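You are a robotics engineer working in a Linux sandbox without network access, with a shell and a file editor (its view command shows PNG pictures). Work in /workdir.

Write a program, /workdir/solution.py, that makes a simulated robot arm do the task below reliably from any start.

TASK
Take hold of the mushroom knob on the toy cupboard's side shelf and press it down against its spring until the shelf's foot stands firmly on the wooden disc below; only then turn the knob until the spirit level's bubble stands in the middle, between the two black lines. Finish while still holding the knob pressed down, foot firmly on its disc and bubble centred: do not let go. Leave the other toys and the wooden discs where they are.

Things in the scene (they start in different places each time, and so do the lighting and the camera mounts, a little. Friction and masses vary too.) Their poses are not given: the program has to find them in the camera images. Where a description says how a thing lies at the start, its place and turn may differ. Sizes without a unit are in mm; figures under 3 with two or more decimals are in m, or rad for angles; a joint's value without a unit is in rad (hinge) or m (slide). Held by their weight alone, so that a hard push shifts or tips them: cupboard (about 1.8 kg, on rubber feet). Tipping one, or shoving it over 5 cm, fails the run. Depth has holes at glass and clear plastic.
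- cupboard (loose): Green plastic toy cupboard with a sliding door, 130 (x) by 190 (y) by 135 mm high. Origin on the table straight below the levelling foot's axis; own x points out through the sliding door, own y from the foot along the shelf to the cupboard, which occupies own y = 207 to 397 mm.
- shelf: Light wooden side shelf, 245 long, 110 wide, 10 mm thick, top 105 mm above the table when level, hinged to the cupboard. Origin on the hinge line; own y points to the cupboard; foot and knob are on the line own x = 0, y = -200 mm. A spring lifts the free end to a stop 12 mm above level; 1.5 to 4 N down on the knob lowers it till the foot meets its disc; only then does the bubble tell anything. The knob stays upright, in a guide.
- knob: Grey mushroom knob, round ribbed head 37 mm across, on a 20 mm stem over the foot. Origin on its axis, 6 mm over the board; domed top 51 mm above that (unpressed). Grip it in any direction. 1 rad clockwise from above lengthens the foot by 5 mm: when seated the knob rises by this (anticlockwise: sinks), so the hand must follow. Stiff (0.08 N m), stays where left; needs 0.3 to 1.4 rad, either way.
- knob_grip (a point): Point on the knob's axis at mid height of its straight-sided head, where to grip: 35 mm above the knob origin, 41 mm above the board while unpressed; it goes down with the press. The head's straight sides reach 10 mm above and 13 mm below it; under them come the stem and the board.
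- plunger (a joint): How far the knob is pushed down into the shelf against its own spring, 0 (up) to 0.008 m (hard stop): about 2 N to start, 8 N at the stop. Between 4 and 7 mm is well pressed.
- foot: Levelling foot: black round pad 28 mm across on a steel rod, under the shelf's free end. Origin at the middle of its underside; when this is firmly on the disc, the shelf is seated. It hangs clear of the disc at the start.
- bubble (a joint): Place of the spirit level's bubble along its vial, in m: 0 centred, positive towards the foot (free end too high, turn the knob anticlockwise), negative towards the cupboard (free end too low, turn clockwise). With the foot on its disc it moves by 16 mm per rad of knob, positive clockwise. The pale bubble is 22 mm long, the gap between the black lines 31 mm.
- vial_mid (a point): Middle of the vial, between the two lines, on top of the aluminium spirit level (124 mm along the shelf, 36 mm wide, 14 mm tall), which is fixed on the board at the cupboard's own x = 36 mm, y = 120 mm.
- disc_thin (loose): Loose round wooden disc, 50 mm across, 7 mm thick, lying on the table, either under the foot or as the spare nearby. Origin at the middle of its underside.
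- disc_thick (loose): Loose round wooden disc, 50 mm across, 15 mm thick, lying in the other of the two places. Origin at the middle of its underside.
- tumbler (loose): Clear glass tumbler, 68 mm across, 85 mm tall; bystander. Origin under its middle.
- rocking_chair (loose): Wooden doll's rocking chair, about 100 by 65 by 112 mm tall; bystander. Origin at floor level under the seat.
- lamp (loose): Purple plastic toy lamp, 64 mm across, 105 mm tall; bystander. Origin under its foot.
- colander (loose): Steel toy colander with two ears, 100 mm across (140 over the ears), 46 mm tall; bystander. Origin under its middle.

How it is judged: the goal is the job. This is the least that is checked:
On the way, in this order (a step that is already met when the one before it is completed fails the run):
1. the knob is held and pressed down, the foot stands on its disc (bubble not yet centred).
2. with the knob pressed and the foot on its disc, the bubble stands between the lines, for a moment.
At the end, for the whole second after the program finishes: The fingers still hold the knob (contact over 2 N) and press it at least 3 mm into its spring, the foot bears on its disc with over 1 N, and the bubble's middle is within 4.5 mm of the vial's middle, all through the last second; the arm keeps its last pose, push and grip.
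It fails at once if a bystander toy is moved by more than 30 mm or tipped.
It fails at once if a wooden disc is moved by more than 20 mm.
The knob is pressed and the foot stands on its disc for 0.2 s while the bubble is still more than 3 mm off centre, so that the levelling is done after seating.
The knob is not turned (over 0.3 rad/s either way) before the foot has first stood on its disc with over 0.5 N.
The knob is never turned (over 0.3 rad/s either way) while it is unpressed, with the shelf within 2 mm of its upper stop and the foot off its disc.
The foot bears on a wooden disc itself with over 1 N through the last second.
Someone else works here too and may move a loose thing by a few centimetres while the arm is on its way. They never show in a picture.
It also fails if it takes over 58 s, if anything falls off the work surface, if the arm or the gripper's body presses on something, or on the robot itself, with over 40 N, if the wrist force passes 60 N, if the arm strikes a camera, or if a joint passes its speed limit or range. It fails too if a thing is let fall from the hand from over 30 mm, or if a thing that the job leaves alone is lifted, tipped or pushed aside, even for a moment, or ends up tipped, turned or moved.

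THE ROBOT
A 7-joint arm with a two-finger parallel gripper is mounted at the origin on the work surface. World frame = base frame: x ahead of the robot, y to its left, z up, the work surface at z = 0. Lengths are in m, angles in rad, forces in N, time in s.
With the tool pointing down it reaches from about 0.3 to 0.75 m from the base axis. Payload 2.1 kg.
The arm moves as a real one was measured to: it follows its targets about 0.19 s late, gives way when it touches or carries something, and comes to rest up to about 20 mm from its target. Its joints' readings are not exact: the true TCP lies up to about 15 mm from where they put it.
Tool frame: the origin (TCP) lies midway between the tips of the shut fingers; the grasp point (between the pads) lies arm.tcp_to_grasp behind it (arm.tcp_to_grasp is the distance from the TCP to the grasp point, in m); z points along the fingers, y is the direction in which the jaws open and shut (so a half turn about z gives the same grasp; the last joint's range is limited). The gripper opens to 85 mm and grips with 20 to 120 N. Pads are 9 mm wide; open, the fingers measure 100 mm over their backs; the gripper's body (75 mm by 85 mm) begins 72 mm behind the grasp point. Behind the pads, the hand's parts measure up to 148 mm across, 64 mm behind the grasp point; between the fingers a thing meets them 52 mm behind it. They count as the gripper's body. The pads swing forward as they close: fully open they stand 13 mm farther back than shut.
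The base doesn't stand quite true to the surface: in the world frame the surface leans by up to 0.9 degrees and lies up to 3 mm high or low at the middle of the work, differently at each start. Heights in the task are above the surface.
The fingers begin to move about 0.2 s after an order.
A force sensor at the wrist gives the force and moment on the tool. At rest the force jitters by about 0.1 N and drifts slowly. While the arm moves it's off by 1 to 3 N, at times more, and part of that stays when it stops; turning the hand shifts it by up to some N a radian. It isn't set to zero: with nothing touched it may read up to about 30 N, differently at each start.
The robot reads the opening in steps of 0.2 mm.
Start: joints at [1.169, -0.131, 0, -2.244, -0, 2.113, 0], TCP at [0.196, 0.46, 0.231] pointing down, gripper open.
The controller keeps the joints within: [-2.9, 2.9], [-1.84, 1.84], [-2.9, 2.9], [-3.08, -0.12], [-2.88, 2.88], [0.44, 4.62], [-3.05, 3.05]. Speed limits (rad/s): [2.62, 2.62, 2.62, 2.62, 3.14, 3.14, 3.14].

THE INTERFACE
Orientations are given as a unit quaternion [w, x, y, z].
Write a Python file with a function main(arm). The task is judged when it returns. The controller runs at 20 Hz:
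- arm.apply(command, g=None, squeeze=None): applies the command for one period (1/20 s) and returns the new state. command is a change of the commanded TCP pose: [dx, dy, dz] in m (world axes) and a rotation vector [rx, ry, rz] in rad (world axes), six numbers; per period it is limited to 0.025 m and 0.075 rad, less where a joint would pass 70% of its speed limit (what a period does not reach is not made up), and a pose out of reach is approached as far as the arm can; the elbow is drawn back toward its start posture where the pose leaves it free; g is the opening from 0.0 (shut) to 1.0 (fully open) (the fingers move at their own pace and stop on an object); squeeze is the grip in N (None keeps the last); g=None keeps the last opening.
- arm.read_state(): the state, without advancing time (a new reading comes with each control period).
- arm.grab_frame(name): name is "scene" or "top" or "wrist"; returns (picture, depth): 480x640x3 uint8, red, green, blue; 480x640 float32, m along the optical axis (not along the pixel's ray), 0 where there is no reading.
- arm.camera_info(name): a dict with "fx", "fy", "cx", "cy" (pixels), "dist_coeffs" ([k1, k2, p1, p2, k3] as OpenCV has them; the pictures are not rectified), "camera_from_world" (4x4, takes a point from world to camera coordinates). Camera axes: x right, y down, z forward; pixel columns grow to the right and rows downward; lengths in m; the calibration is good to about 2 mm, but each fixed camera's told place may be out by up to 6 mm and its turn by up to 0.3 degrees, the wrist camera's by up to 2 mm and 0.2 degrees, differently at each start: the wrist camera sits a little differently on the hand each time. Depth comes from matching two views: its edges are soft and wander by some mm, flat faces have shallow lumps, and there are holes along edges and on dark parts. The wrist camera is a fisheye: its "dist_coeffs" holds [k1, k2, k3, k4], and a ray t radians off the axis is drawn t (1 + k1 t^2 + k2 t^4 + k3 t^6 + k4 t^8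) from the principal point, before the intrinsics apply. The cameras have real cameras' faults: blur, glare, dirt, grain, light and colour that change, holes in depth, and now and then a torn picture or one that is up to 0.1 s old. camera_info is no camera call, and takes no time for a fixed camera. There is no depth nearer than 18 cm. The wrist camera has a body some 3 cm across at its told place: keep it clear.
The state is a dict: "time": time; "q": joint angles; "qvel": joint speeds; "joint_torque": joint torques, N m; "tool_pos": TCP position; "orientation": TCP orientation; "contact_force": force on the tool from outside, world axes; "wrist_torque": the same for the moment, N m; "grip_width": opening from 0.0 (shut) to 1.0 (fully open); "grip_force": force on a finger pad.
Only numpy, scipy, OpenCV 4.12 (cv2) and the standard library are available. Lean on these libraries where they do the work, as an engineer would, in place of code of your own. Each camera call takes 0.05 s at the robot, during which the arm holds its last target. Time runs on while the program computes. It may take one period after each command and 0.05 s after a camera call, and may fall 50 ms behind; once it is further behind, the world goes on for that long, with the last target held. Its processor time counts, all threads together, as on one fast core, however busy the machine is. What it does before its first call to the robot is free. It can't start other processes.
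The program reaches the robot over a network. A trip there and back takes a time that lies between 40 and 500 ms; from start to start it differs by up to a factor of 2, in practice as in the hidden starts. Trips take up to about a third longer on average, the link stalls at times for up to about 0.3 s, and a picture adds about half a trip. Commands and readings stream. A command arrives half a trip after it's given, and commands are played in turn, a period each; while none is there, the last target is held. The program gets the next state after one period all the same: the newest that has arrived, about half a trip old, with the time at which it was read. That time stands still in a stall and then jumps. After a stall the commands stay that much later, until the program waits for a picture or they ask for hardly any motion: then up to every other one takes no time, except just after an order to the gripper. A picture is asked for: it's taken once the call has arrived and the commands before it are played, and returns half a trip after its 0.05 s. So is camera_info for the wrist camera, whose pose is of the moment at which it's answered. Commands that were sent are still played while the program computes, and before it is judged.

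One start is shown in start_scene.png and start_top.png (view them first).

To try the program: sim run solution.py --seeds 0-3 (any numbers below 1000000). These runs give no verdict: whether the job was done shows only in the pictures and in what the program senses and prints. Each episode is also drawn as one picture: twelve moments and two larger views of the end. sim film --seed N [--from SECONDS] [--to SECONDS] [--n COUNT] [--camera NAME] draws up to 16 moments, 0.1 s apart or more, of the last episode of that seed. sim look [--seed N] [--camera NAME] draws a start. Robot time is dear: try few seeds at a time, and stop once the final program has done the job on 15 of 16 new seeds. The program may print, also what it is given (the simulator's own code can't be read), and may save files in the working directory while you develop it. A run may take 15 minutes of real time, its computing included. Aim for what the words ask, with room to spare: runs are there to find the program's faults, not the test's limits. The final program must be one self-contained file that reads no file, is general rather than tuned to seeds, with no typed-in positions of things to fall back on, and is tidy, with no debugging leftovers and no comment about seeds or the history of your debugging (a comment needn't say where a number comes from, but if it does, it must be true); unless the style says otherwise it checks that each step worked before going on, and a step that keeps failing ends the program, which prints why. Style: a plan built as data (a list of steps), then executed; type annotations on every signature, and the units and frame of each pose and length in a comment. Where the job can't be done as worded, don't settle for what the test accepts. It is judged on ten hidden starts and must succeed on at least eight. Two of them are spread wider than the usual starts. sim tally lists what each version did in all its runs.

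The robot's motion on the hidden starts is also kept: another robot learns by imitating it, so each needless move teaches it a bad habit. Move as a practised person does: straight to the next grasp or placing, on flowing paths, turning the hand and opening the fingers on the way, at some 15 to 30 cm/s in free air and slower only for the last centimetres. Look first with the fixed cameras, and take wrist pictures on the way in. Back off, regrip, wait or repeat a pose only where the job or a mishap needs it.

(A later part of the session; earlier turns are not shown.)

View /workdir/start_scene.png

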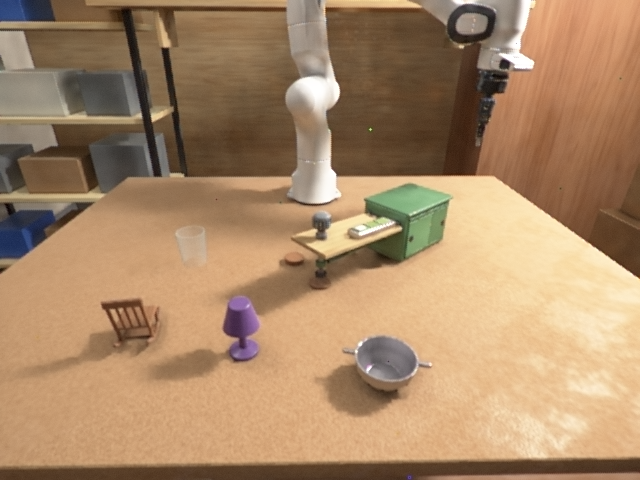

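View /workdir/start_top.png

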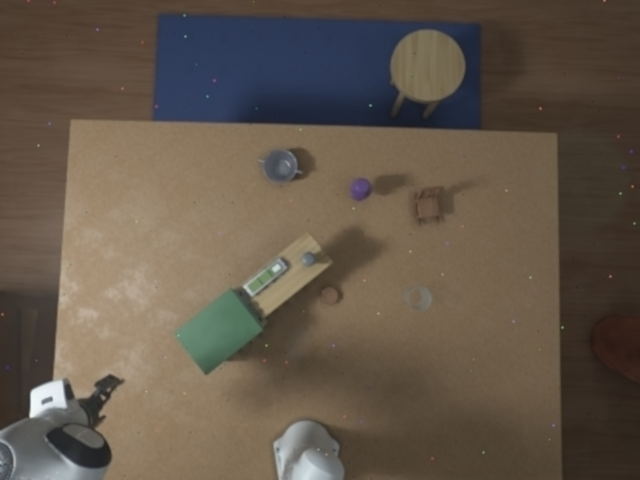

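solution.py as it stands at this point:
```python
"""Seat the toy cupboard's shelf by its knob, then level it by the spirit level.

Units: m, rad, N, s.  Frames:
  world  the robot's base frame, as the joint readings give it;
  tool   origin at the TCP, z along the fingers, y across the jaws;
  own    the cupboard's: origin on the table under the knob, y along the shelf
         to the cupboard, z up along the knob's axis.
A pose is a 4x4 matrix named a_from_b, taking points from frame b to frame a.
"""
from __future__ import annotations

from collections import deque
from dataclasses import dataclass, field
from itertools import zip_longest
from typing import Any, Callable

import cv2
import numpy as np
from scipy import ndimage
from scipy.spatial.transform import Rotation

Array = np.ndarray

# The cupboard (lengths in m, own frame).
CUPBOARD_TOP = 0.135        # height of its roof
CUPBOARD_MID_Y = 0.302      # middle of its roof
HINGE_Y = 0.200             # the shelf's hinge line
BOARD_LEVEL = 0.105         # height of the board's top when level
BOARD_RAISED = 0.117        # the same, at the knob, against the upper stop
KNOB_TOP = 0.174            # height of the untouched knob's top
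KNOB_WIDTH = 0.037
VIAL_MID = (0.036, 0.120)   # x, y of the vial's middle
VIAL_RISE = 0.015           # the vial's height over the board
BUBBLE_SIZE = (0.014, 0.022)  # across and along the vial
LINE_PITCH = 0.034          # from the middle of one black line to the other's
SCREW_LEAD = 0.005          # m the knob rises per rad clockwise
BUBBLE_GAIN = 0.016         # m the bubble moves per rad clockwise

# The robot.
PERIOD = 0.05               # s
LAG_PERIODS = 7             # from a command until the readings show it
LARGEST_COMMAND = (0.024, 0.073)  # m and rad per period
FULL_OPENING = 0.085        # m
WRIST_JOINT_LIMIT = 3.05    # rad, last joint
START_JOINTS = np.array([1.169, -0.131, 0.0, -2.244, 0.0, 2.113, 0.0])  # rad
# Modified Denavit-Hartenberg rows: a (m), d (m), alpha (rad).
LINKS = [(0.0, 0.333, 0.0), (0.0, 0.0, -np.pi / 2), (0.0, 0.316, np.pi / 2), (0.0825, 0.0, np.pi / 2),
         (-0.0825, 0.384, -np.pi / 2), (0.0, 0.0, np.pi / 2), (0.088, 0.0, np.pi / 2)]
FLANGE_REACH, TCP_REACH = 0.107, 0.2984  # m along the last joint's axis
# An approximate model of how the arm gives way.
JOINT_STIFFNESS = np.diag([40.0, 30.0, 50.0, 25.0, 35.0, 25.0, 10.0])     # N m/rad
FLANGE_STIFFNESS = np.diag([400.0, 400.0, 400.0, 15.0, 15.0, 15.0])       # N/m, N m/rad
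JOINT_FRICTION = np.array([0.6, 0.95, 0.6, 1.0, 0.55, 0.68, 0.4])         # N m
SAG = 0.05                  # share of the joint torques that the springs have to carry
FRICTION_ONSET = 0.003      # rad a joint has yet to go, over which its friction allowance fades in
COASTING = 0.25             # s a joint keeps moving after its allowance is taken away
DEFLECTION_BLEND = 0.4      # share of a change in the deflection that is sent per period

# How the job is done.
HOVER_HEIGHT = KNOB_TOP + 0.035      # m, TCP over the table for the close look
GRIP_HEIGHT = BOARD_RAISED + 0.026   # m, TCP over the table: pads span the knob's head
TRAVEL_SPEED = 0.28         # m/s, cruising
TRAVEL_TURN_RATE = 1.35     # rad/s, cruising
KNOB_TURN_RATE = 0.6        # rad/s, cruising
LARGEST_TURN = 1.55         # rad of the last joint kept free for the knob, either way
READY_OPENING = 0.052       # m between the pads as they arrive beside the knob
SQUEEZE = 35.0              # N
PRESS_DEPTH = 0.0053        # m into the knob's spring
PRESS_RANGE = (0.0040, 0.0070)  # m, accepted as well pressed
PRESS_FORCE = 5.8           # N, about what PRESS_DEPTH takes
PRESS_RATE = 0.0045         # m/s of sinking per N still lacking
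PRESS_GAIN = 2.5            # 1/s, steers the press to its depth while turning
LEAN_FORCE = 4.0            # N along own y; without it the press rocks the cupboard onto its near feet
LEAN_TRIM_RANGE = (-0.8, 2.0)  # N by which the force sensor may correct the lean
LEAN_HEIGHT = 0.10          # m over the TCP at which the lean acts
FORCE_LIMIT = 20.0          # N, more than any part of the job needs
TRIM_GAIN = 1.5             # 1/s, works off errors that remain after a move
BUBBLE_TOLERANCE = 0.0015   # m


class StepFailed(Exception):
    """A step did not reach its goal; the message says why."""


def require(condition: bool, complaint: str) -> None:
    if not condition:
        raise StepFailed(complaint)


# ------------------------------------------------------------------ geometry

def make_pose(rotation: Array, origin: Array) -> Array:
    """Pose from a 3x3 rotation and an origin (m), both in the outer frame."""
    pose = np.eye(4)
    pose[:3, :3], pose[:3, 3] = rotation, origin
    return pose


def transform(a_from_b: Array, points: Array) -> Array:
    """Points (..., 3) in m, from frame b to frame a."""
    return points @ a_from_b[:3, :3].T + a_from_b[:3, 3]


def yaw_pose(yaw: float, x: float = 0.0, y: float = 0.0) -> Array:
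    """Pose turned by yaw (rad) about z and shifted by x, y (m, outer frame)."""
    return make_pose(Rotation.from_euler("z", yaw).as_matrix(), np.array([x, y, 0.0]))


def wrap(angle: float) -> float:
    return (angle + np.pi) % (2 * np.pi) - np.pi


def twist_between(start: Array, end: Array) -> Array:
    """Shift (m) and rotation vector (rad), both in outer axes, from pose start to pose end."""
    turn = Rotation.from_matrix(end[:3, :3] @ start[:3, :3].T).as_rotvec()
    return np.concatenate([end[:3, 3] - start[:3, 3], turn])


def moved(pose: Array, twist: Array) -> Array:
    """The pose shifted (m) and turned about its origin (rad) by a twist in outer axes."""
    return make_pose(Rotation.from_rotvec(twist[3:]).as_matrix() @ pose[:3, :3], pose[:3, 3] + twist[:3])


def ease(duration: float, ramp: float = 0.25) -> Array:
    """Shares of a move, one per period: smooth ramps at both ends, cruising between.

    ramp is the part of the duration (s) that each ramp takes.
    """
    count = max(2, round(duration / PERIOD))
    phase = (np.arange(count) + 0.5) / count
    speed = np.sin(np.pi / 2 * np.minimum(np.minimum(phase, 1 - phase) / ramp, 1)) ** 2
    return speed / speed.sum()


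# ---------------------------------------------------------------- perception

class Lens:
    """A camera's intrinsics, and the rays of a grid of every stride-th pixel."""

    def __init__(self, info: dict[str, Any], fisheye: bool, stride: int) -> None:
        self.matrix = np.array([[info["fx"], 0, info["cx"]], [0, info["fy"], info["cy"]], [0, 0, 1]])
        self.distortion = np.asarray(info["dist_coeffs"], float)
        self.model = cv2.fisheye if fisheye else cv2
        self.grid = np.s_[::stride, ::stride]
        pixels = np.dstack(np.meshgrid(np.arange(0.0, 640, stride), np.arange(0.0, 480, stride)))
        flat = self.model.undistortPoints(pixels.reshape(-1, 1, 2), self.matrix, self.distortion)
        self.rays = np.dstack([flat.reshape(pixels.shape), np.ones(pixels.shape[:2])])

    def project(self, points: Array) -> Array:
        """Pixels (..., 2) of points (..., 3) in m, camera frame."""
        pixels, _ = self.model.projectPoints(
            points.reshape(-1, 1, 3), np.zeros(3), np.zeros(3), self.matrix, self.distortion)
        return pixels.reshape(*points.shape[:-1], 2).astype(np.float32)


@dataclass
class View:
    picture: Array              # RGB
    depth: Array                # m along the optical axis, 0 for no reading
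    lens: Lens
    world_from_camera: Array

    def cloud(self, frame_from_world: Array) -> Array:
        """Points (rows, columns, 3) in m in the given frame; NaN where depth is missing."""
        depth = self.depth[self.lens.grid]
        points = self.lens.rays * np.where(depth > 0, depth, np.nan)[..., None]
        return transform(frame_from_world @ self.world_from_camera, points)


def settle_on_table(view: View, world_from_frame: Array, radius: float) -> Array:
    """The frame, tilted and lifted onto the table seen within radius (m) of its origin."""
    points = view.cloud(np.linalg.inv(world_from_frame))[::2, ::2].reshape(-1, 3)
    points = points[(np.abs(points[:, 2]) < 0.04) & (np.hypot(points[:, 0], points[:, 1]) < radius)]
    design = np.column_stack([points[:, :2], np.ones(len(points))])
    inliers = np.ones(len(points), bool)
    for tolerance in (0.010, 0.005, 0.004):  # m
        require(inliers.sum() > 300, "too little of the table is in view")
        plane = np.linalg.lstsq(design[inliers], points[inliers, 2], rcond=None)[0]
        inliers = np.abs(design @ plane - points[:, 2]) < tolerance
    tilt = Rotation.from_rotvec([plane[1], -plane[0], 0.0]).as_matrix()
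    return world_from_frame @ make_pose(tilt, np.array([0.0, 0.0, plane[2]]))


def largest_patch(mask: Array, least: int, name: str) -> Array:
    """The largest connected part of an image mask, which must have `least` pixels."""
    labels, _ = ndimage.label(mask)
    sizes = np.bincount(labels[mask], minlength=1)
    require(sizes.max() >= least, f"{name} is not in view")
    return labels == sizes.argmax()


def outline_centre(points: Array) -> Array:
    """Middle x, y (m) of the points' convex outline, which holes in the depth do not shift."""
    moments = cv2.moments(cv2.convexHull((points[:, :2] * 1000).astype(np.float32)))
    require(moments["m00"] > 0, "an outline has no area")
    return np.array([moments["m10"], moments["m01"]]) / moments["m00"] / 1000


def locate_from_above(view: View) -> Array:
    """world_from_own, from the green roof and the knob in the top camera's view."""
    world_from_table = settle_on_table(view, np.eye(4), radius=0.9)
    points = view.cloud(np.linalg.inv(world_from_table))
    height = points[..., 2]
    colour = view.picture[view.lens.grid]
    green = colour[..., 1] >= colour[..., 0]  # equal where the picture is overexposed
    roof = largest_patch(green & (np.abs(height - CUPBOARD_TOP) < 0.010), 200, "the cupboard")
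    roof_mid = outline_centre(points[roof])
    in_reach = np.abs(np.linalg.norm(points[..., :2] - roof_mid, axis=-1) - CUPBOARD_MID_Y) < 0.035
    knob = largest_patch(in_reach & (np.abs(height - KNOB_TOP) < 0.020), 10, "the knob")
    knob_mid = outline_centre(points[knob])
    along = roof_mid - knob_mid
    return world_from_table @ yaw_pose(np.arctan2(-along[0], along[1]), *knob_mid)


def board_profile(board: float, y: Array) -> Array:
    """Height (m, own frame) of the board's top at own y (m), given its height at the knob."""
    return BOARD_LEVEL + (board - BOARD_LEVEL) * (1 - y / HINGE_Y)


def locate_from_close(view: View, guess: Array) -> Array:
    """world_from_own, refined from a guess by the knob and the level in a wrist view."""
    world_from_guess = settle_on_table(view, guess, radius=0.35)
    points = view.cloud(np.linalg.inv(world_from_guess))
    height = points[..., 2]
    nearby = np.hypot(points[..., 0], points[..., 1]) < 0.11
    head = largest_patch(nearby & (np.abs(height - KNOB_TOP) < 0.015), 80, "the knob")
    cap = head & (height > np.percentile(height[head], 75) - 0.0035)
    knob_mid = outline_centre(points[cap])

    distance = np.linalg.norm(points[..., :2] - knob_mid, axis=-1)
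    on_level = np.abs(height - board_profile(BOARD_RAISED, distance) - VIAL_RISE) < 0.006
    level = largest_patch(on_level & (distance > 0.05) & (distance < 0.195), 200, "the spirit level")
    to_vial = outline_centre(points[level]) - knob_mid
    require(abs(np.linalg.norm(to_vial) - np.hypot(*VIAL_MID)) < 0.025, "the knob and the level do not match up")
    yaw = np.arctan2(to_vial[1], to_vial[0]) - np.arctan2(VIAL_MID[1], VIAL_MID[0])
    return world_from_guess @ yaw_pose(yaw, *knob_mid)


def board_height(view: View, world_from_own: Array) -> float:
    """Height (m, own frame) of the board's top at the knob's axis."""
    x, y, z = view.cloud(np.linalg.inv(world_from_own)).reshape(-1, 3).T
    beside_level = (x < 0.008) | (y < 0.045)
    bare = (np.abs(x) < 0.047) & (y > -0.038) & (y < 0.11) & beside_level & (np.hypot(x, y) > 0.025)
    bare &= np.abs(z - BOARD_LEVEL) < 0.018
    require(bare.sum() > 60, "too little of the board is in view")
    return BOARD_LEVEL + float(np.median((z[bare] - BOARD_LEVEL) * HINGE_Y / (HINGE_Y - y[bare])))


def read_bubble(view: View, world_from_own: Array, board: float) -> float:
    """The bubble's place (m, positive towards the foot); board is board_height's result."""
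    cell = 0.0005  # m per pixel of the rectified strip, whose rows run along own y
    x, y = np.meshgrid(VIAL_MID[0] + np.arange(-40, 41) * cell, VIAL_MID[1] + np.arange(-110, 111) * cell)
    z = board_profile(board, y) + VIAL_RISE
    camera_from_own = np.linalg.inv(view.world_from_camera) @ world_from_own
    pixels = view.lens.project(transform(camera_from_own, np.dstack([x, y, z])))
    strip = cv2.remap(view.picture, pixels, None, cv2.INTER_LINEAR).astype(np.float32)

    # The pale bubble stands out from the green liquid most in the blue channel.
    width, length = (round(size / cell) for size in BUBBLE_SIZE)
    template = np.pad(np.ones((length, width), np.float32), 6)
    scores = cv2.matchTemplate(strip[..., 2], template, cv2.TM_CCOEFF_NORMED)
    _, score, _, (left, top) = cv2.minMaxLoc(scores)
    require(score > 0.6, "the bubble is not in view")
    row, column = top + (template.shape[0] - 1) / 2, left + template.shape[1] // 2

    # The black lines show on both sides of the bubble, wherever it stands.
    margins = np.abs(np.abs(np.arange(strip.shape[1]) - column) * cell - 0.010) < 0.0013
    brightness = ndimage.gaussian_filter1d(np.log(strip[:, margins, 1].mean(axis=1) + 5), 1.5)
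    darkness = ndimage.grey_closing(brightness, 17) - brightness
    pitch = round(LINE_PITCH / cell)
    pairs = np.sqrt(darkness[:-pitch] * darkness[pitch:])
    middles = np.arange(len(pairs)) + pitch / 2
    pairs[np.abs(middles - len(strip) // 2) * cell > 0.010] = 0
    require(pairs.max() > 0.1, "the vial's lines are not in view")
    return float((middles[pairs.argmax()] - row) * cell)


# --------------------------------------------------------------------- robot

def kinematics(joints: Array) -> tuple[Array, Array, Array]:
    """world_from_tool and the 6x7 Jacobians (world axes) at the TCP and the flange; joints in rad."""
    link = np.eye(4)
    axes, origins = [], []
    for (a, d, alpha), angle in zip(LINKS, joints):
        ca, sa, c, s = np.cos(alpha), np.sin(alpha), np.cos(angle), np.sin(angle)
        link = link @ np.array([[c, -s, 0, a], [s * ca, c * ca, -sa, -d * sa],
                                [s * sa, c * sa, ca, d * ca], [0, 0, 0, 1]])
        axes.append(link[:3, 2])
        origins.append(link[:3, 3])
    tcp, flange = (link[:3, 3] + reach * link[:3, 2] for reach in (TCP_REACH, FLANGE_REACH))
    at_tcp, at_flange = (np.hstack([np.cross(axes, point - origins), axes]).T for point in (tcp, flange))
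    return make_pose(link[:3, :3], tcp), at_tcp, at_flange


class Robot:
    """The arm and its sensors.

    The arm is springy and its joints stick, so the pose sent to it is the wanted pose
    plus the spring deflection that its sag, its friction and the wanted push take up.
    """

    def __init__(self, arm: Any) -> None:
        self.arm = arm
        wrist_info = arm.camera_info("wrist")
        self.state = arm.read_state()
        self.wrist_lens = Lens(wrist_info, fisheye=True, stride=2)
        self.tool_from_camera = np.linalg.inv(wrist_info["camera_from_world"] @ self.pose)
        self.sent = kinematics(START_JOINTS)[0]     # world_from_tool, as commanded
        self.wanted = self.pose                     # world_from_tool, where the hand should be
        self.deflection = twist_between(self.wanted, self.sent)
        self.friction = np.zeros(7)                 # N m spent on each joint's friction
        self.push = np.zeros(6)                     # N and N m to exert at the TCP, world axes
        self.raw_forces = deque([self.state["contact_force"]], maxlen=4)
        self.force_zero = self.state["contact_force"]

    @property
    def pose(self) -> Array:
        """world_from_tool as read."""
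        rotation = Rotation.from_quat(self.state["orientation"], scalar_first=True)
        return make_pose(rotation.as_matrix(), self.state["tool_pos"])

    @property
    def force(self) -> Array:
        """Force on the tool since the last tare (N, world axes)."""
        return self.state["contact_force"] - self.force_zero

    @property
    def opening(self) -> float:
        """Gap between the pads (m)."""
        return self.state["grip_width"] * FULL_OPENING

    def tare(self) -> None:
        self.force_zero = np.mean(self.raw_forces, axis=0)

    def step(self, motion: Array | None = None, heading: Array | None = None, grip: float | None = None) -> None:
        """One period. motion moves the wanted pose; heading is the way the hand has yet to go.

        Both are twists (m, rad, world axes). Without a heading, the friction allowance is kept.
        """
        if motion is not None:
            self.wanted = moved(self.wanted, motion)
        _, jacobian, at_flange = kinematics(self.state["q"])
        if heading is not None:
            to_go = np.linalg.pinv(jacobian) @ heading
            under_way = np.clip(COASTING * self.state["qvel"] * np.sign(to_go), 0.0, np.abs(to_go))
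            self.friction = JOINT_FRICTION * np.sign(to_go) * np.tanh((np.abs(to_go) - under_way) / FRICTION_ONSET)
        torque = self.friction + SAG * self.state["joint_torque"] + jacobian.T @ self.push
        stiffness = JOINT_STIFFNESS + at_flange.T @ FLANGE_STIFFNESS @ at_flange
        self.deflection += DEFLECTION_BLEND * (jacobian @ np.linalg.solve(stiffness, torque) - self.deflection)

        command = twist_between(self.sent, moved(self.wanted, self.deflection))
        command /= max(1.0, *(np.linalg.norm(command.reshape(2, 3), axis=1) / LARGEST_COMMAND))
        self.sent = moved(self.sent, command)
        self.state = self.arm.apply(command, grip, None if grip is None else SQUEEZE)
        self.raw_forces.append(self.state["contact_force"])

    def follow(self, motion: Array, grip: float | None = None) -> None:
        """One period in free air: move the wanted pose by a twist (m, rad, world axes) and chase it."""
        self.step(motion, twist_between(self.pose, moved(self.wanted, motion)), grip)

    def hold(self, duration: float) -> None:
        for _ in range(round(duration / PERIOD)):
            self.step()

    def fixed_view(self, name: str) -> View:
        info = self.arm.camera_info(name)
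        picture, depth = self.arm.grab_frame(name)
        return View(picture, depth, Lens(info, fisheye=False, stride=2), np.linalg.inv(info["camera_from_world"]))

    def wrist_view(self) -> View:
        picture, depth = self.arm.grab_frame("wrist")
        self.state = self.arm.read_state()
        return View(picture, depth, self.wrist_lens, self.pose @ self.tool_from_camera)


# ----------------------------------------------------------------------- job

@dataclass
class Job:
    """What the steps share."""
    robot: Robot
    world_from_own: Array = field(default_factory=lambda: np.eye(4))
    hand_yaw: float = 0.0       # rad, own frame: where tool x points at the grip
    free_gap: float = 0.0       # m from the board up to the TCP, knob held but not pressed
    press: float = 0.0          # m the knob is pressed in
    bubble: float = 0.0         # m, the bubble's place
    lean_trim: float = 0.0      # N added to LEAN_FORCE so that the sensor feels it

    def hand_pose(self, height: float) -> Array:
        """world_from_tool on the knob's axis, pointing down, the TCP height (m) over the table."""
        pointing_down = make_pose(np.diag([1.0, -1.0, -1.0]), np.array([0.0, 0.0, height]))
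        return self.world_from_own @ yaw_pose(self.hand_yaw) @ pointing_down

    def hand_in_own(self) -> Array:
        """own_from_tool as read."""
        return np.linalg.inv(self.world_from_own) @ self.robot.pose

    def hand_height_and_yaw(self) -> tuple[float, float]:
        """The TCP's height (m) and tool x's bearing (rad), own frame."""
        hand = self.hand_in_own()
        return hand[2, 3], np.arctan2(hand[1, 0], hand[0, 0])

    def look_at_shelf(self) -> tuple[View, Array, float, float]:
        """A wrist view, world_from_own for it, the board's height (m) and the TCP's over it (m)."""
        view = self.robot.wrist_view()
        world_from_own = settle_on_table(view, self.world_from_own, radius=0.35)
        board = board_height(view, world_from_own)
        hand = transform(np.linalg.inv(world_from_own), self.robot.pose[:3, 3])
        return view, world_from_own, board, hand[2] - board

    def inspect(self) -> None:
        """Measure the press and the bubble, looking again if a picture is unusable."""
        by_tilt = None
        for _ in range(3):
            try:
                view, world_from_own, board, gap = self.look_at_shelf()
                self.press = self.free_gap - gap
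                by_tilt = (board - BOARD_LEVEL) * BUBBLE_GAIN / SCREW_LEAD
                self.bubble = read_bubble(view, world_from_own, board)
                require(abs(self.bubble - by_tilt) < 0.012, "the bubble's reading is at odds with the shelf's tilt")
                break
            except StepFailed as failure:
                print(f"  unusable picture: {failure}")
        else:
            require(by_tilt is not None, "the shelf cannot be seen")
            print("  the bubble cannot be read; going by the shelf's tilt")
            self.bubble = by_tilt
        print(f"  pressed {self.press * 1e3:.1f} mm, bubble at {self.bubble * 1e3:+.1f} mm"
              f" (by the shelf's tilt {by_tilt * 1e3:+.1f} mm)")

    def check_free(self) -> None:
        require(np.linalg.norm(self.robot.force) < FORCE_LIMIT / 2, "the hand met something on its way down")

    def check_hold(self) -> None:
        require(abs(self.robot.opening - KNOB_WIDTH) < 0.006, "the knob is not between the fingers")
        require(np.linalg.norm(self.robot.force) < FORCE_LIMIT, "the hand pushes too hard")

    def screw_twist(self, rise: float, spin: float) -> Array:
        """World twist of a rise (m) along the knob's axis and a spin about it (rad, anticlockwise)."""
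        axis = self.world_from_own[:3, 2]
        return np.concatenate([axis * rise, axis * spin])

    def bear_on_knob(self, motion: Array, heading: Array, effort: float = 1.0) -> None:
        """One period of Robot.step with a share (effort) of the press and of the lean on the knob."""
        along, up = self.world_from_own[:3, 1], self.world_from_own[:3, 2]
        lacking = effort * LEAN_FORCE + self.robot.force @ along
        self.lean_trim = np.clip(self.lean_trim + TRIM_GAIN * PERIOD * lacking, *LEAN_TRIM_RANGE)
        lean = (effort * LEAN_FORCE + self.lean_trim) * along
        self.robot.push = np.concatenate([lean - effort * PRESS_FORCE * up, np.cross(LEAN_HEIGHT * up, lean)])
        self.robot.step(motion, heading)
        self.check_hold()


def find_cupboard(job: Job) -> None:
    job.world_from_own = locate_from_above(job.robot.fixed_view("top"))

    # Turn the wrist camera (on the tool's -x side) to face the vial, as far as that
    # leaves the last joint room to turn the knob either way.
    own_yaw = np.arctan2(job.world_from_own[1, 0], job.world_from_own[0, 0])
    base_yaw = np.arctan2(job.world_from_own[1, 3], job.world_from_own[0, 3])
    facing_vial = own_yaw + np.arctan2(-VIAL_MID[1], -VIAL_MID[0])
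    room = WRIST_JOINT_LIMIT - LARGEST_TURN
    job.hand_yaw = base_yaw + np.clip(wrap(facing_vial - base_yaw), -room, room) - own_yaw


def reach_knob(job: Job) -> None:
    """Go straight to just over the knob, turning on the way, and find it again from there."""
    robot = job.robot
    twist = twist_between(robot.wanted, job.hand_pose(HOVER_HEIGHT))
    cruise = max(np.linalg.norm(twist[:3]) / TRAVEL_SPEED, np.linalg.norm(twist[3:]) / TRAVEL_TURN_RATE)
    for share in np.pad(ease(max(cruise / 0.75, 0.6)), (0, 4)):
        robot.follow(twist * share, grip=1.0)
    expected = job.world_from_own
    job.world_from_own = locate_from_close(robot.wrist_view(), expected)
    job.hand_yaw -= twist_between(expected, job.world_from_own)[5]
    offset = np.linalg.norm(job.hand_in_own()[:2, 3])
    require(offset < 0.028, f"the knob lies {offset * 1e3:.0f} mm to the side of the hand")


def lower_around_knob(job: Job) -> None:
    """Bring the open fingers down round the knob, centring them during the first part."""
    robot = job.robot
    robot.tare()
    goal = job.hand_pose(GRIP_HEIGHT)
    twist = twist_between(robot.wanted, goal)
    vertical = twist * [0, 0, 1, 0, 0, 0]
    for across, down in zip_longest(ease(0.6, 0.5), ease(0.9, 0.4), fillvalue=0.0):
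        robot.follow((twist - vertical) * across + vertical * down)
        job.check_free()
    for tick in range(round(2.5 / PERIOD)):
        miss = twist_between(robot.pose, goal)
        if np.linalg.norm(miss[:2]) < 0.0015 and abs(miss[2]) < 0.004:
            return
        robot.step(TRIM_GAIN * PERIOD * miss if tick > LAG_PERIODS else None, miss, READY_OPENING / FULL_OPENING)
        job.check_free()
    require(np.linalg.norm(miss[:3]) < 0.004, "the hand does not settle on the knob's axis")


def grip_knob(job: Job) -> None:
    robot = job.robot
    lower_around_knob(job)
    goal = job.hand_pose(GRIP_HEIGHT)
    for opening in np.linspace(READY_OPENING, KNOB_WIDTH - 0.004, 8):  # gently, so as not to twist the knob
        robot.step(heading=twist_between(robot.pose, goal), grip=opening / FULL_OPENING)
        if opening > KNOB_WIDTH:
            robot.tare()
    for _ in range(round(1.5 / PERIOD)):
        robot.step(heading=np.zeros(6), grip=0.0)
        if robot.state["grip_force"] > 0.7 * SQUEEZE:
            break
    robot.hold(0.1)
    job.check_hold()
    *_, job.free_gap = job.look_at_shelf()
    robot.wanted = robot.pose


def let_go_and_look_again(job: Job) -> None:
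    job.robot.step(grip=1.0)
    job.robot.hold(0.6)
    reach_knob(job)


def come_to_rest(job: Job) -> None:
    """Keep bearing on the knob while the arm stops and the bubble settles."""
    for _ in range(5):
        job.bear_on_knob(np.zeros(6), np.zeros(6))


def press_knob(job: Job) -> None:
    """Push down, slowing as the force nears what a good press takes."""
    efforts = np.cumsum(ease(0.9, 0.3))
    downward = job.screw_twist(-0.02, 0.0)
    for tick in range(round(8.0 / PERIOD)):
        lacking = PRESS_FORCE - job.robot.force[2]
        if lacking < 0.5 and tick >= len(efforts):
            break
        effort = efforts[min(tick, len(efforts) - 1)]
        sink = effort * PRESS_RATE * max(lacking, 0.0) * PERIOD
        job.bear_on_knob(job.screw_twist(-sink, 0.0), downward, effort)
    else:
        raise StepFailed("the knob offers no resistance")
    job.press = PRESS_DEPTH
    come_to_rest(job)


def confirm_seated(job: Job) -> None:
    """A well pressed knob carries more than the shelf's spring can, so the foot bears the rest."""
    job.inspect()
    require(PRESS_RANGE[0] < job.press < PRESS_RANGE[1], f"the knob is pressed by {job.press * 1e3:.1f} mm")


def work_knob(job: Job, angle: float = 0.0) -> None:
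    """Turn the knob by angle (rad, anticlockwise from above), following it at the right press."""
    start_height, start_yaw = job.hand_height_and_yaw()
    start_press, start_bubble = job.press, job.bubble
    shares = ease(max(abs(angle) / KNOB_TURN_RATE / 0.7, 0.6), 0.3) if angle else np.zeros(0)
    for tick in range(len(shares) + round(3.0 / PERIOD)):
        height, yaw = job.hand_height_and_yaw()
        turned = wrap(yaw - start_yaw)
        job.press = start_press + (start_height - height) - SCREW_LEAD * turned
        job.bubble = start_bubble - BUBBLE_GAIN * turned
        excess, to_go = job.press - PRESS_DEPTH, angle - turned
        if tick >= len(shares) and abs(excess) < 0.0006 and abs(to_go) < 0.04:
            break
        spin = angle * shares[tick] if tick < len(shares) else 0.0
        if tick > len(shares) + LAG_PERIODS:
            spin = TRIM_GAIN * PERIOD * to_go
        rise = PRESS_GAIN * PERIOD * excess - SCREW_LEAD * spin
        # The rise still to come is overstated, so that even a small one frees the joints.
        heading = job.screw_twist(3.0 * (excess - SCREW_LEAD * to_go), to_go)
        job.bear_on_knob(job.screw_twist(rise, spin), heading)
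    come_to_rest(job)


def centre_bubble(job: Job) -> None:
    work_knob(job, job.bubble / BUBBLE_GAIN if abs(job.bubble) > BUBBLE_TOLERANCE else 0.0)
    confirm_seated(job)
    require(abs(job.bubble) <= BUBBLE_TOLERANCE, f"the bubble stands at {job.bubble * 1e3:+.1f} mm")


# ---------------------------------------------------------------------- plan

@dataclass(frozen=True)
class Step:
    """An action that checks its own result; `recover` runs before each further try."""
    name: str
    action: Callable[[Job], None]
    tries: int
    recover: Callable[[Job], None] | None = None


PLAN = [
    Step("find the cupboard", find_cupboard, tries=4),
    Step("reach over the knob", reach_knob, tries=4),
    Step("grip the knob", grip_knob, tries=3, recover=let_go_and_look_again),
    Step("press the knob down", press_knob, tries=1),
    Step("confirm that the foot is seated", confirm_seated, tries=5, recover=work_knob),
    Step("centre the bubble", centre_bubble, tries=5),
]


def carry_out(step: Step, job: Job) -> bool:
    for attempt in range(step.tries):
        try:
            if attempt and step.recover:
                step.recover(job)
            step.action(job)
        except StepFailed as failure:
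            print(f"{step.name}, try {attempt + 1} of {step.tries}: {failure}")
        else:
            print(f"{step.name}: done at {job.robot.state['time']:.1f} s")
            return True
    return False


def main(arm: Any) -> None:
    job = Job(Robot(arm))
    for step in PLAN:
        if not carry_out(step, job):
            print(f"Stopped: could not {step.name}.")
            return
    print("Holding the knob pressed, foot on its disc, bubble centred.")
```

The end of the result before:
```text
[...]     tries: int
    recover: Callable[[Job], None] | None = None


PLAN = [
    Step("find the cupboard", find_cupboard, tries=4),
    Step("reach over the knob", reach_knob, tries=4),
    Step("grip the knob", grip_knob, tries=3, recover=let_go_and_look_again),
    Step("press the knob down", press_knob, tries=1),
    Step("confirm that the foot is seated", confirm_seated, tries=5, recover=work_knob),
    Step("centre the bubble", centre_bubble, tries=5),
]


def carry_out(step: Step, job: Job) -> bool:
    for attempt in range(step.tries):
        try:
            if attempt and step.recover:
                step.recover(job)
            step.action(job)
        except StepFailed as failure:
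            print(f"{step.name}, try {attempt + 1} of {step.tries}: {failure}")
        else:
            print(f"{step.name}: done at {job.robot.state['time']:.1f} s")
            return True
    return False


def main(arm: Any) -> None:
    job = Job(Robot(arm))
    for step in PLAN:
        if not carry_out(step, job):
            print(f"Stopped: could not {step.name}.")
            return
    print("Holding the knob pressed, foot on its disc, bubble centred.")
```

```bash
cd /workdir; python3 - <<'E'
s=open('solution.py').read()
def sub(a,b):
    global s
    assert a in s,a
    s=s.replace(a,b)
sub("""    def hold(self, duration""",'''    def route_to(self, goal: Array) -> Array:
        """World twist (m, rad) to goal (world_from_tool), turning the way the last joint can."""
        twist = twist_between(self.wanted, goal)
        swing = wrap(bearing(goal[:3, 3]) - bearing(self.wanted[:3, 3]))
        if abs(self.state["q"][6] + swing - twist[5]) > np.pi:
            twist[3:] *= 1 - 2 * np.pi / np.linalg.norm(twist[3:])
        return twist

    def hold(self, duration''')
sub("twist = twist_between(robot.wanted, job.hand_pose(HOVER_HEIGHT))","twist = robot.route_to(job.hand_pose(HOVER_HEIGHT))")
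sub('''def wrap(angle: float) -> float:
''','''def bearing(vector: Array) -> float:
    """Direction (rad, anticlockwise from x) of a vector in its frame's x-y plane."""
    return float(np.arctan2(vector[1], vector[0]))


def wrap(angle: float) -> float:
    """The angle (rad) brought within a half turn of zero."""
''')
sub("""    along = roof_mid - knob_mid
    return world_from_table @ yaw_pose(np.arctan2(-along[0], along[1]), *knob_mid)""","""    return world_from_table @ yaw_pose(bearing(roof_mid - knob_mid) - np.pi / 2, *knob_mid)""")
sub("""    yaw = np.arctan2(to_vial[1], to_vial[0]) - np.arctan2(VIAL_MID[1], VIAL_MID[0])
    return world_from_guess @ yaw_pose(yaw, *knob_mid)""","""    return world_from_guess @ yaw_pose(bearing(to_vial) - bearing(VIAL_MID), *knob_mid)""")
sub("VIAL_MID = (0.036, 0.120)   #","VIAL_MID = np.array([0.036, 0.120])  #")
sub("np.hypot(*VIAL_MID)","np.linalg.norm(VIAL_MID)")
sub("< 0.025, \"the knob and the level do not match up\")","< 0.025, \"knob and level do not match up\")")
sub("np.arctan2(hand[1, 0], hand[0, 0])","bearing(hand[:3, 0])")
sub("""    own_yaw = np.arctan2(job.world_from_own[1, 0], job.world_from_own[0, 0])
    base_yaw = np.arctan2(job.world_from_own[1, 3], job.world_from_own[0, 3])
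    facing_vial = own_yaw + np.arctan2(-VIAL_MID[1], -VIAL_MID[0])
""","""    own_yaw, base_yaw = bearing(job.world_from_own[:3, 0]), bearing(job.world_from_own[:3, 3])
    facing_vial = own_yaw + bearing(-VIAL_MID)
""")
sub("KNOB_WIDTH = 0.037\n","KNOB_WIDTH = 0.037          # across its head\n")
sub("    world_from_camera: Array\n","    world_from_camera: Array    # pose at the moment of the picture\n")
sub("    world_from_own: Array = field(default_factory=lambda: np.eye(4))\n","    world_from_own: Array = field(default_factory=lambda: np.eye(4))  # the cupboard's pose\n")
sub("    def hold(self, duration: float) -> None:\n","    def hold(self, duration: float) -> None:\n        \"\"\"Stay put for duration (s).\"\"\"\n")
open('solution.py','w').write(s)
E
cat > t6.py <<'E'
exec(open('fake.py').read().split("JOBS=")[0])
for x,y,psi in [(.36,-.28,-.7),(.415,-.215,-.4),(.72,-.25,-.7),(.4,.15,.8),(.74,.1,.8),(.35,0,0),(.5,-.3,.7)]:
    a=Fake(np.random.default_rng(0));job=S.Job(S.Robot(a));O=S.yaw_pose(psi,x,y)
    S.locate_from_above=lambda v:O;S.locate_from_close=lambda v,g:O;job.robot.fixed_view=job.robot.wrist_view=lambda *a:None
    S.find_cupboard(job);S.reach_knob(job);S.lower_around_knob(job)
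    print(x,y,psi,a.q.round(2),(S.twist_between(job.robot.pose,job.hand_pose(S.GRIP_HEIGHT))*1e3).round(1),round(a.t,1))
E
python3 t6.py; awk 'length>120' solution.py; sim run solution.py --seeds 10,100-107 | grep -v -e 'find the' -e drawn -e 'printed:' -e 'reach over the knob: done' -e 'press the knob down: done' -e 'grip the knob: done' -e 'seated: done'
```

```text
0.36 -0.28 -0.7 [-0.04 -0.18 -0.62 -2.5  -0.14  2.35  1.61] [ 0.4 -0.8 -3.5  0.4  1.8  3.7] 4.9
0.415 -0.215 -0.4 [ 0.11 -0.13 -0.58 -2.46 -0.1   2.35  1.58] [ 0.5 -0.7 -3.3  0.1  1.4  3.6] 4.7
0.72 -0.25 -0.7 [-0.04  0.86 -0.49 -1.1   0.39  1.87  1.34] [ 1.2 -0.  -1.  -4.  -0.2  5.2] 6.0
0.4 0.15 0.8 [ 0.52 -0.23 -0.17 -2.59 -0.06  2.36  1.46] [-0.5  0.8 -2.8  1.6  1.9 -2.1] 3.5
0.74 0.1 0.8 [ 0.41  0.77 -0.42 -1.23  0.31  1.94  1.06] [ 0.7 -1.2 -3.1 -1.4  1.   2.1] 4.4
0.35 0 0 [ 0.13 -0.48 -0.14 -2.82 -0.09  2.34  1.57] [-0.2  0.1 -3.7 -2.   3.   0. ] 3.9
0.5 -0.3 0.7 [ 0.22  0.29 -0.79 -2.05  0.26  2.24  0.45] [ 0.7 -0.5 -3.2  1.8 -1.   4.6] 5.2
seed 10: ran (12.6 s, 0.13 s of it while the program computed)
  peaks (forces smoothed over 0.04 s; joint_speed as a share of its limit): {'wrist_N': 7.46, 'joint_speed': 0.27}
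      pressed 5.3 mm, bubble at +15.2 mm (by the shelf's tilt +16.1 mm)
      pressed 4.8 mm, bubble at +0.2 mm (by the shelf's tilt +1.0 mm)
    centre the bubble: done at 11.3 s
    Holding the knob pressed, foot on its disc, bubble centred.
seed 100: ran (13.47 s, 0.05 s of it while the program computed)
  peaks (forces smoothed over 0.04 s; joint_speed as a share of its limit): {'wrist_N': 7.51, 'joint_speed': 0.25}
      pressed 5.6 mm, bubble at -12.2 mm (by the shelf's tilt -10.2 mm)
      pressed 5.6 mm, bubble at -0.2 mm (by the shelf's tilt +1.6 mm)
    centre the bubble: done at 12.1 s
    Holding the knob pressed, foot on its disc, bubble centred.
seed 101: ran (12.54 s, 0.07 s of it while the program computed)
  peaks (forces smoothed over 0.04 s; joint_speed as a share of its limit): {'wrist_N': 7.43, 'joint_speed': 0.22}
      pressed 5.3 mm, bubble at -9.8 mm (by the shelf's tilt -9.1 mm)
      pressed 5.4 mm, bubble at -0.2 mm (by the shelf's tilt +0.2 mm)
    centre the bubble: done at 11.2 s
    Holding the knob pressed, foot on its disc, bubble centred.
seed 102: ran (11.72 s, 0.07 s of it while the program computed)
  peaks (forces smoothed over 0.04 s; joint_speed as a share of its limit): {'wrist_N': 7.16, 'joint_speed': 0.26}
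      pressed 5.1 mm, bubble at -9.2 mm (by the shelf's tilt -7.9 mm)
      pressed 5.7 mm, bubble at -0.8 mm (by the shelf's tilt +0.8 mm)
    centre the bubble: done at 10.4 s
    Holding the knob pressed, foot on its disc, bubble centred.
seed 103: ran (12.9 s)
  peaks (forces smoothed over 0.04 s; joint_speed as a share of its limit): {'wrist_N': 7.48, 'joint_speed': 0.22}
      pressed 5.5 mm, bubble at +10.2 mm (by the shelf's tilt +13.2 mm)
      pressed 5.1 mm, bubble at +0.2 mm (by the shelf's tilt +3.0 mm)
    centre the bubble: done at 11.5 s
    Holding the knob pressed, foot on its disc, bubble centred.
seed 104: ran (11.47 s)
  peaks (forces smoothed over 0.04 s; joint_speed as a share of its limit): {'wrist_N': 6.97, 'joint_speed': 0.21}
      pressed 5.2 mm, bubble at +9.8 mm (by the shelf's tilt +11.0 mm)
      pressed 5.0 mm, bubble at +0.2 mm (by the shelf's tilt +1.3 mm)
    centre the bubble: done at 10.1 s
    Holding the knob pressed, foot on its disc, bubble centred.
seed 105: ran (11.4 s)
  peaks (forces smoothed over 0.04 s; joint_speed as a share of its limit): {'wrist_N': 7.44, 'joint_speed': 0.21}
      pressed 5.5 mm, bubble at +10.8 mm (by the shelf's tilt +11.3 mm)
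      pressed 5.0 mm, bubble at -0.2 mm (by the shelf's tilt +0.7 mm)
    centre the bubble: done at 10.1 s
    Holding the knob pressed, foot on its disc, bubble centred.
seed 106: ran (12.05 s)
  peaks (forces smoothed over 0.04 s; joint_speed as a share of its limit): {'wrist_N': 7.11, 'joint_speed': 0.25}
      pressed 5.5 mm, bubble at +9.8 mm (by the shelf's tilt +9.0 mm)
      pressed 4.9 mm, bubble at +0.2 mm (by the shelf's tilt -0.4 mm)
    centre the bubble: done at 10.7 s
    Holding the knob pressed, foot on its disc, bubble centred.
seed 107: ran (11.4 s)
  peaks (forces smoothed over 0.04 s; joint_speed as a share of its limit): {'wrist_N': 7.34, 'joint_speed': 0.23}
      pressed 5.2 mm, bubble at +14.2 mm (by the shelf's tilt +14.6 mm)
      pressed 4.9 mm, bubble at +0.8 mm (by the shelf's tilt +1.0 mm)
    centre the bubble: done at 10.1 s
    Holding the knob pressed, foot on its disc, bubble centred.
9 run
```

```bash
cd /workdir; sim run solution.py --seeds 108-115 | grep -v -e 'find the cupboard: done' -e drawn -e 'printed:' -e 'reach over the knob: done' -e 'press the knob down: done' -e 'grip the knob: done' -e 'seated: done'; python3 - <<'E'
import cv2,glob,numpy as np
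T=[]
for s in range(100,116):
    im=cv2.imread(sorted(glob.glob(f'pics/film_*_{s}.png'))[-1]);t=np.hstack([im[700:1000,110:490],cv2.resize(im[40:200,50:250],None,fx=.9375,fy=.9375)[:150,:187].repeat(1,0).reshape(150,187,3).__array__().copy().repeat(1,0) if False else np.vstack([im[50:200,50:250],im[500:650,950:1150]])])
    cv2.putText(t,str(s),(5,20),0,.7,(0,255,255),2);T.append(t)
cv2.imwrite('a.png',np.vstack([np.hstack(T[i:i+3]+[T[0]*0]*(3-len(T[i:i+3]))) for i in range(0,16,3)]))
E
sim tally | tail -8
```

View /workdir/a.png

```text
seed 108: ran (11.57 s)
  peaks (forces smoothed over 0.04 s; joint_speed as a share of its limit): {'wrist_N': 7.05, 'joint_speed': 0.21}
      pressed 5.1 mm, bubble at -8.2 mm (by the shelf's tilt -8.1 mm)
      pressed 5.5 mm, bubble at -0.2 mm (by the shelf's tilt -0.1 mm)
    centre the bubble: done at 10.2 s
    Holding the knob pressed, foot on its disc, bubble centred.
seed 109: ran (11.0 s)
  peaks (forces smoothed over 0.04 s; joint_speed as a share of its limit): {'wrist_N': 6.97, 'joint_speed': 0.28}
      pressed 4.7 mm, bubble at -10.8 mm (by the shelf's tilt -9.4 mm)
      pressed 5.6 mm, bubble at -0.2 mm (by the shelf's tilt +1.1 mm)
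    centre the bubble: done at 9.7 s
    Holding the knob pressed, foot on its disc, bubble centred.
seed 110: ran (11.42 s)
  peaks (forces smoothed over 0.04 s; joint_speed as a share of its limit): {'wrist_N': 7.4, 'joint_speed': 0.21}
      pressed 5.2 mm, bubble at +12.2 mm (by the shelf's tilt +13.7 mm)
      pressed 4.9 mm, bubble at +0.2 mm (by the shelf's tilt +1.6 mm)
    centre the bubble: done at 10.1 s
    Holding the knob pressed, foot on its disc, bubble centred.
seed 111: ran (12.23 s)
  peaks (forces smoothed over 0.04 s; joint_speed as a share of its limit): {'wrist_N': 7.08, 'joint_speed': 0.24}
      pressed 5.0 mm, bubble at -14.8 mm (by the shelf's tilt -14.0 mm)
      pressed 5.6 mm, bubble at -0.2 mm (by the shelf's tilt +0.2 mm)
    centre the bubble: done at 10.9 s
    Holding the knob pressed, foot on its disc, bubble centred.
seed 112: ran (11.78 s)
  peaks (forces smoothed over 0.04 s; joint_speed as a share of its limit): {'wrist_N': 7.44, 'joint_speed': 0.26}
      pressed 5.6 mm, bubble at +17.2 mm (by the shelf's tilt +18.9 mm)
      pressed 4.9 mm, bubble at +0.2 mm (by the shelf's tilt +1.8 mm)
    centre the bubble: done at 10.4 s
    Holding the knob pressed, foot on its disc, bubble centred.
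seed 113: ran (12.72 s)
  peaks (forces smoothed over 0.04 s; joint_speed as a share of its limit): {'wrist_N': 7.56, 'joint_speed': 0.2}
      pressed 4.9 mm, bubble at -15.8 mm (by the shelf's tilt -15.4 mm)
      pressed 5.6 mm, bubble at -0.8 mm (by the shelf's tilt +0.1 mm)
    centre the bubble: done at 11.4 s
    Holding the knob pressed, foot on its disc, bubble centred.
seed 114: ran (12.72 s)
  peaks (forces smoothed over 0.04 s; joint_speed as a share of its limit): {'wrist_N': 7.23, 'joint_speed': 0.21}
      pressed 5.0 mm, bubble at -15.2 mm (by the shelf's tilt -13.3 mm)
      pressed 5.6 mm, bubble at +0.2 mm (by the shelf's tilt +1.7 mm)
    centre the bubble: done at 11.4 s
    Holding the knob pressed, foot on its disc, bubble centred.
seed 115: ran (12.13 s)
  peaks (forces smoothed over 0.04 s; joint_speed as a share of its limit): {'wrist_N': 6.89, 'joint_speed': 0.25}
      pressed 4.5 mm, bubble at -14.2 mm (by the shelf's tilt -14.6 mm)
      pressed 5.7 mm, bubble at -0.8 mm (by the shelf's tilt -0.7 mm)
    centre the bubble: done at 10.8 s
    Holding the knob pressed, foot on its disc, bubble centred.
8 run
version 1, cap.py: 8 runs, on seeds 0-7; peak wrist force 0 N, highest fall 0 mm, largest shift of a thing to be left alone 0 mm
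version 2, exp.py: 2 runs, on seeds 0-1; peak wrist force 13 N, highest fall 0 mm, largest shift of a thing to be left alone 0 mm
version 3, dev.py: 2 runs, on seeds 1-2; peak wrist force 6 N, highest fall 0 mm, largest shift of a thing to be left alone 0 mm
version 4, dev.py: 4 runs, on seeds 1-4; peak wrist force 7 N, highest fall 0 mm, largest shift of a thing to be left alone 0 mm
version 5, dev.py: 6 runs, on seeds 1,5-9; peak wrist force 7 N, highest fall 0 mm, largest shift of a thing to be left alone 0 mm
version 6, dev.py: 4 runs, on seeds 1,5,10-11; peak wrist force 7 N, highest fall 0 mm, largest shift of a thing to be left alone 0 mm
version 7, solution.py as it stands: 17 runs, on seeds 10,100-115; peak wrist force 8 N, highest fall 0 mm, largest shift of a thing to be left alone 0 mm
```

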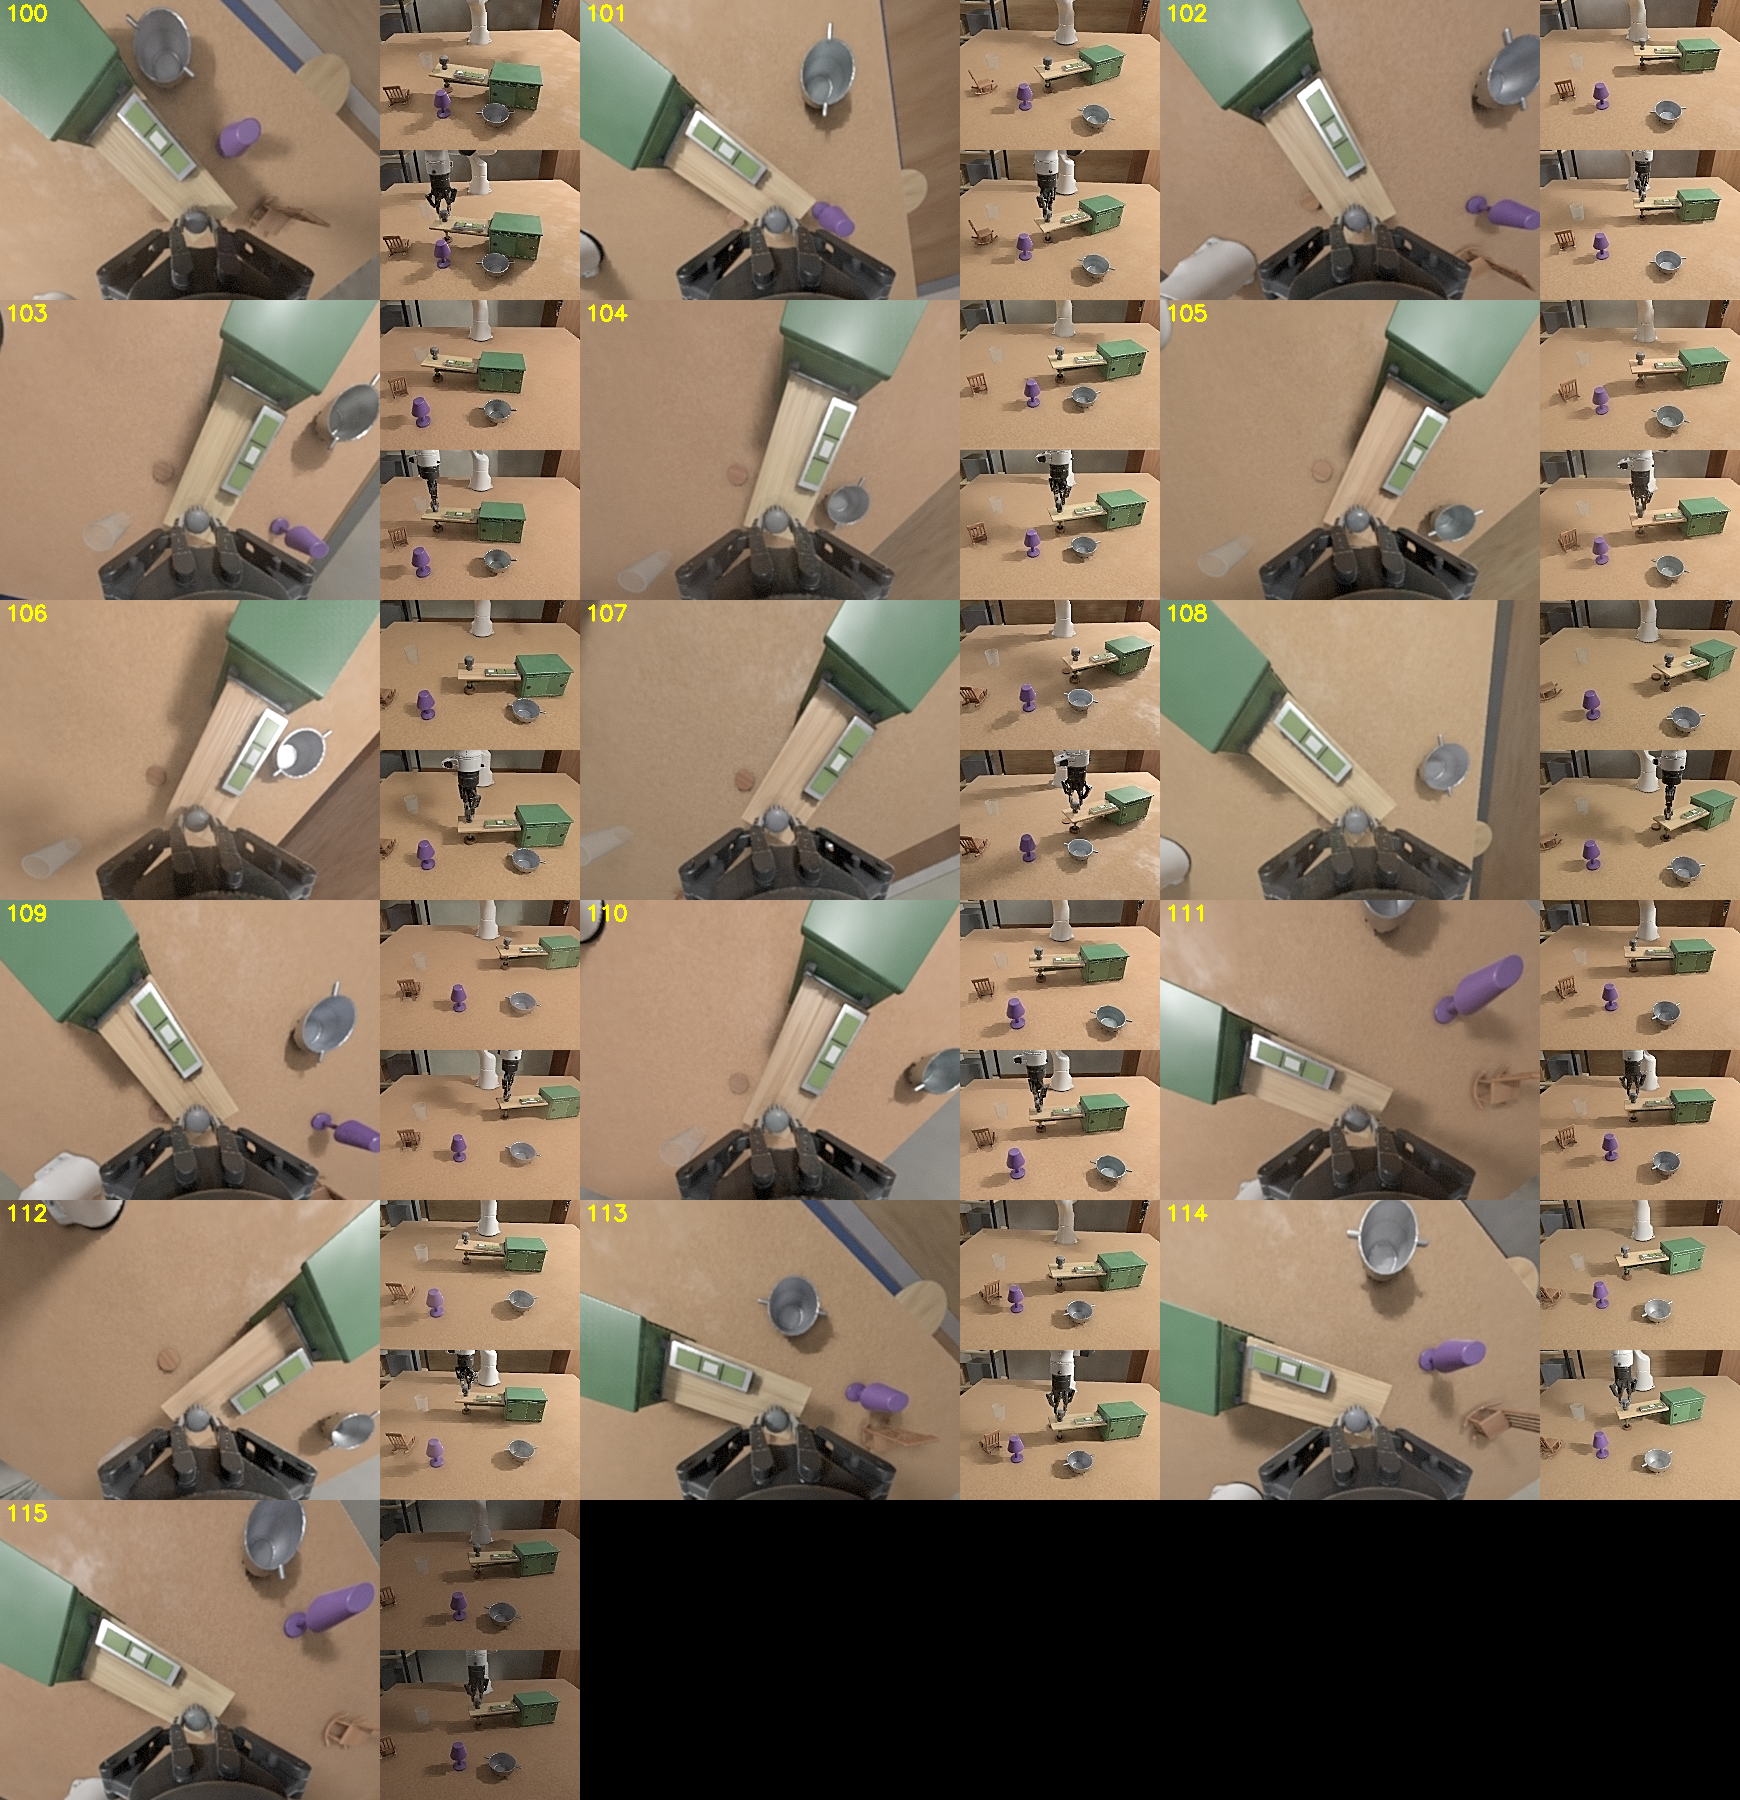

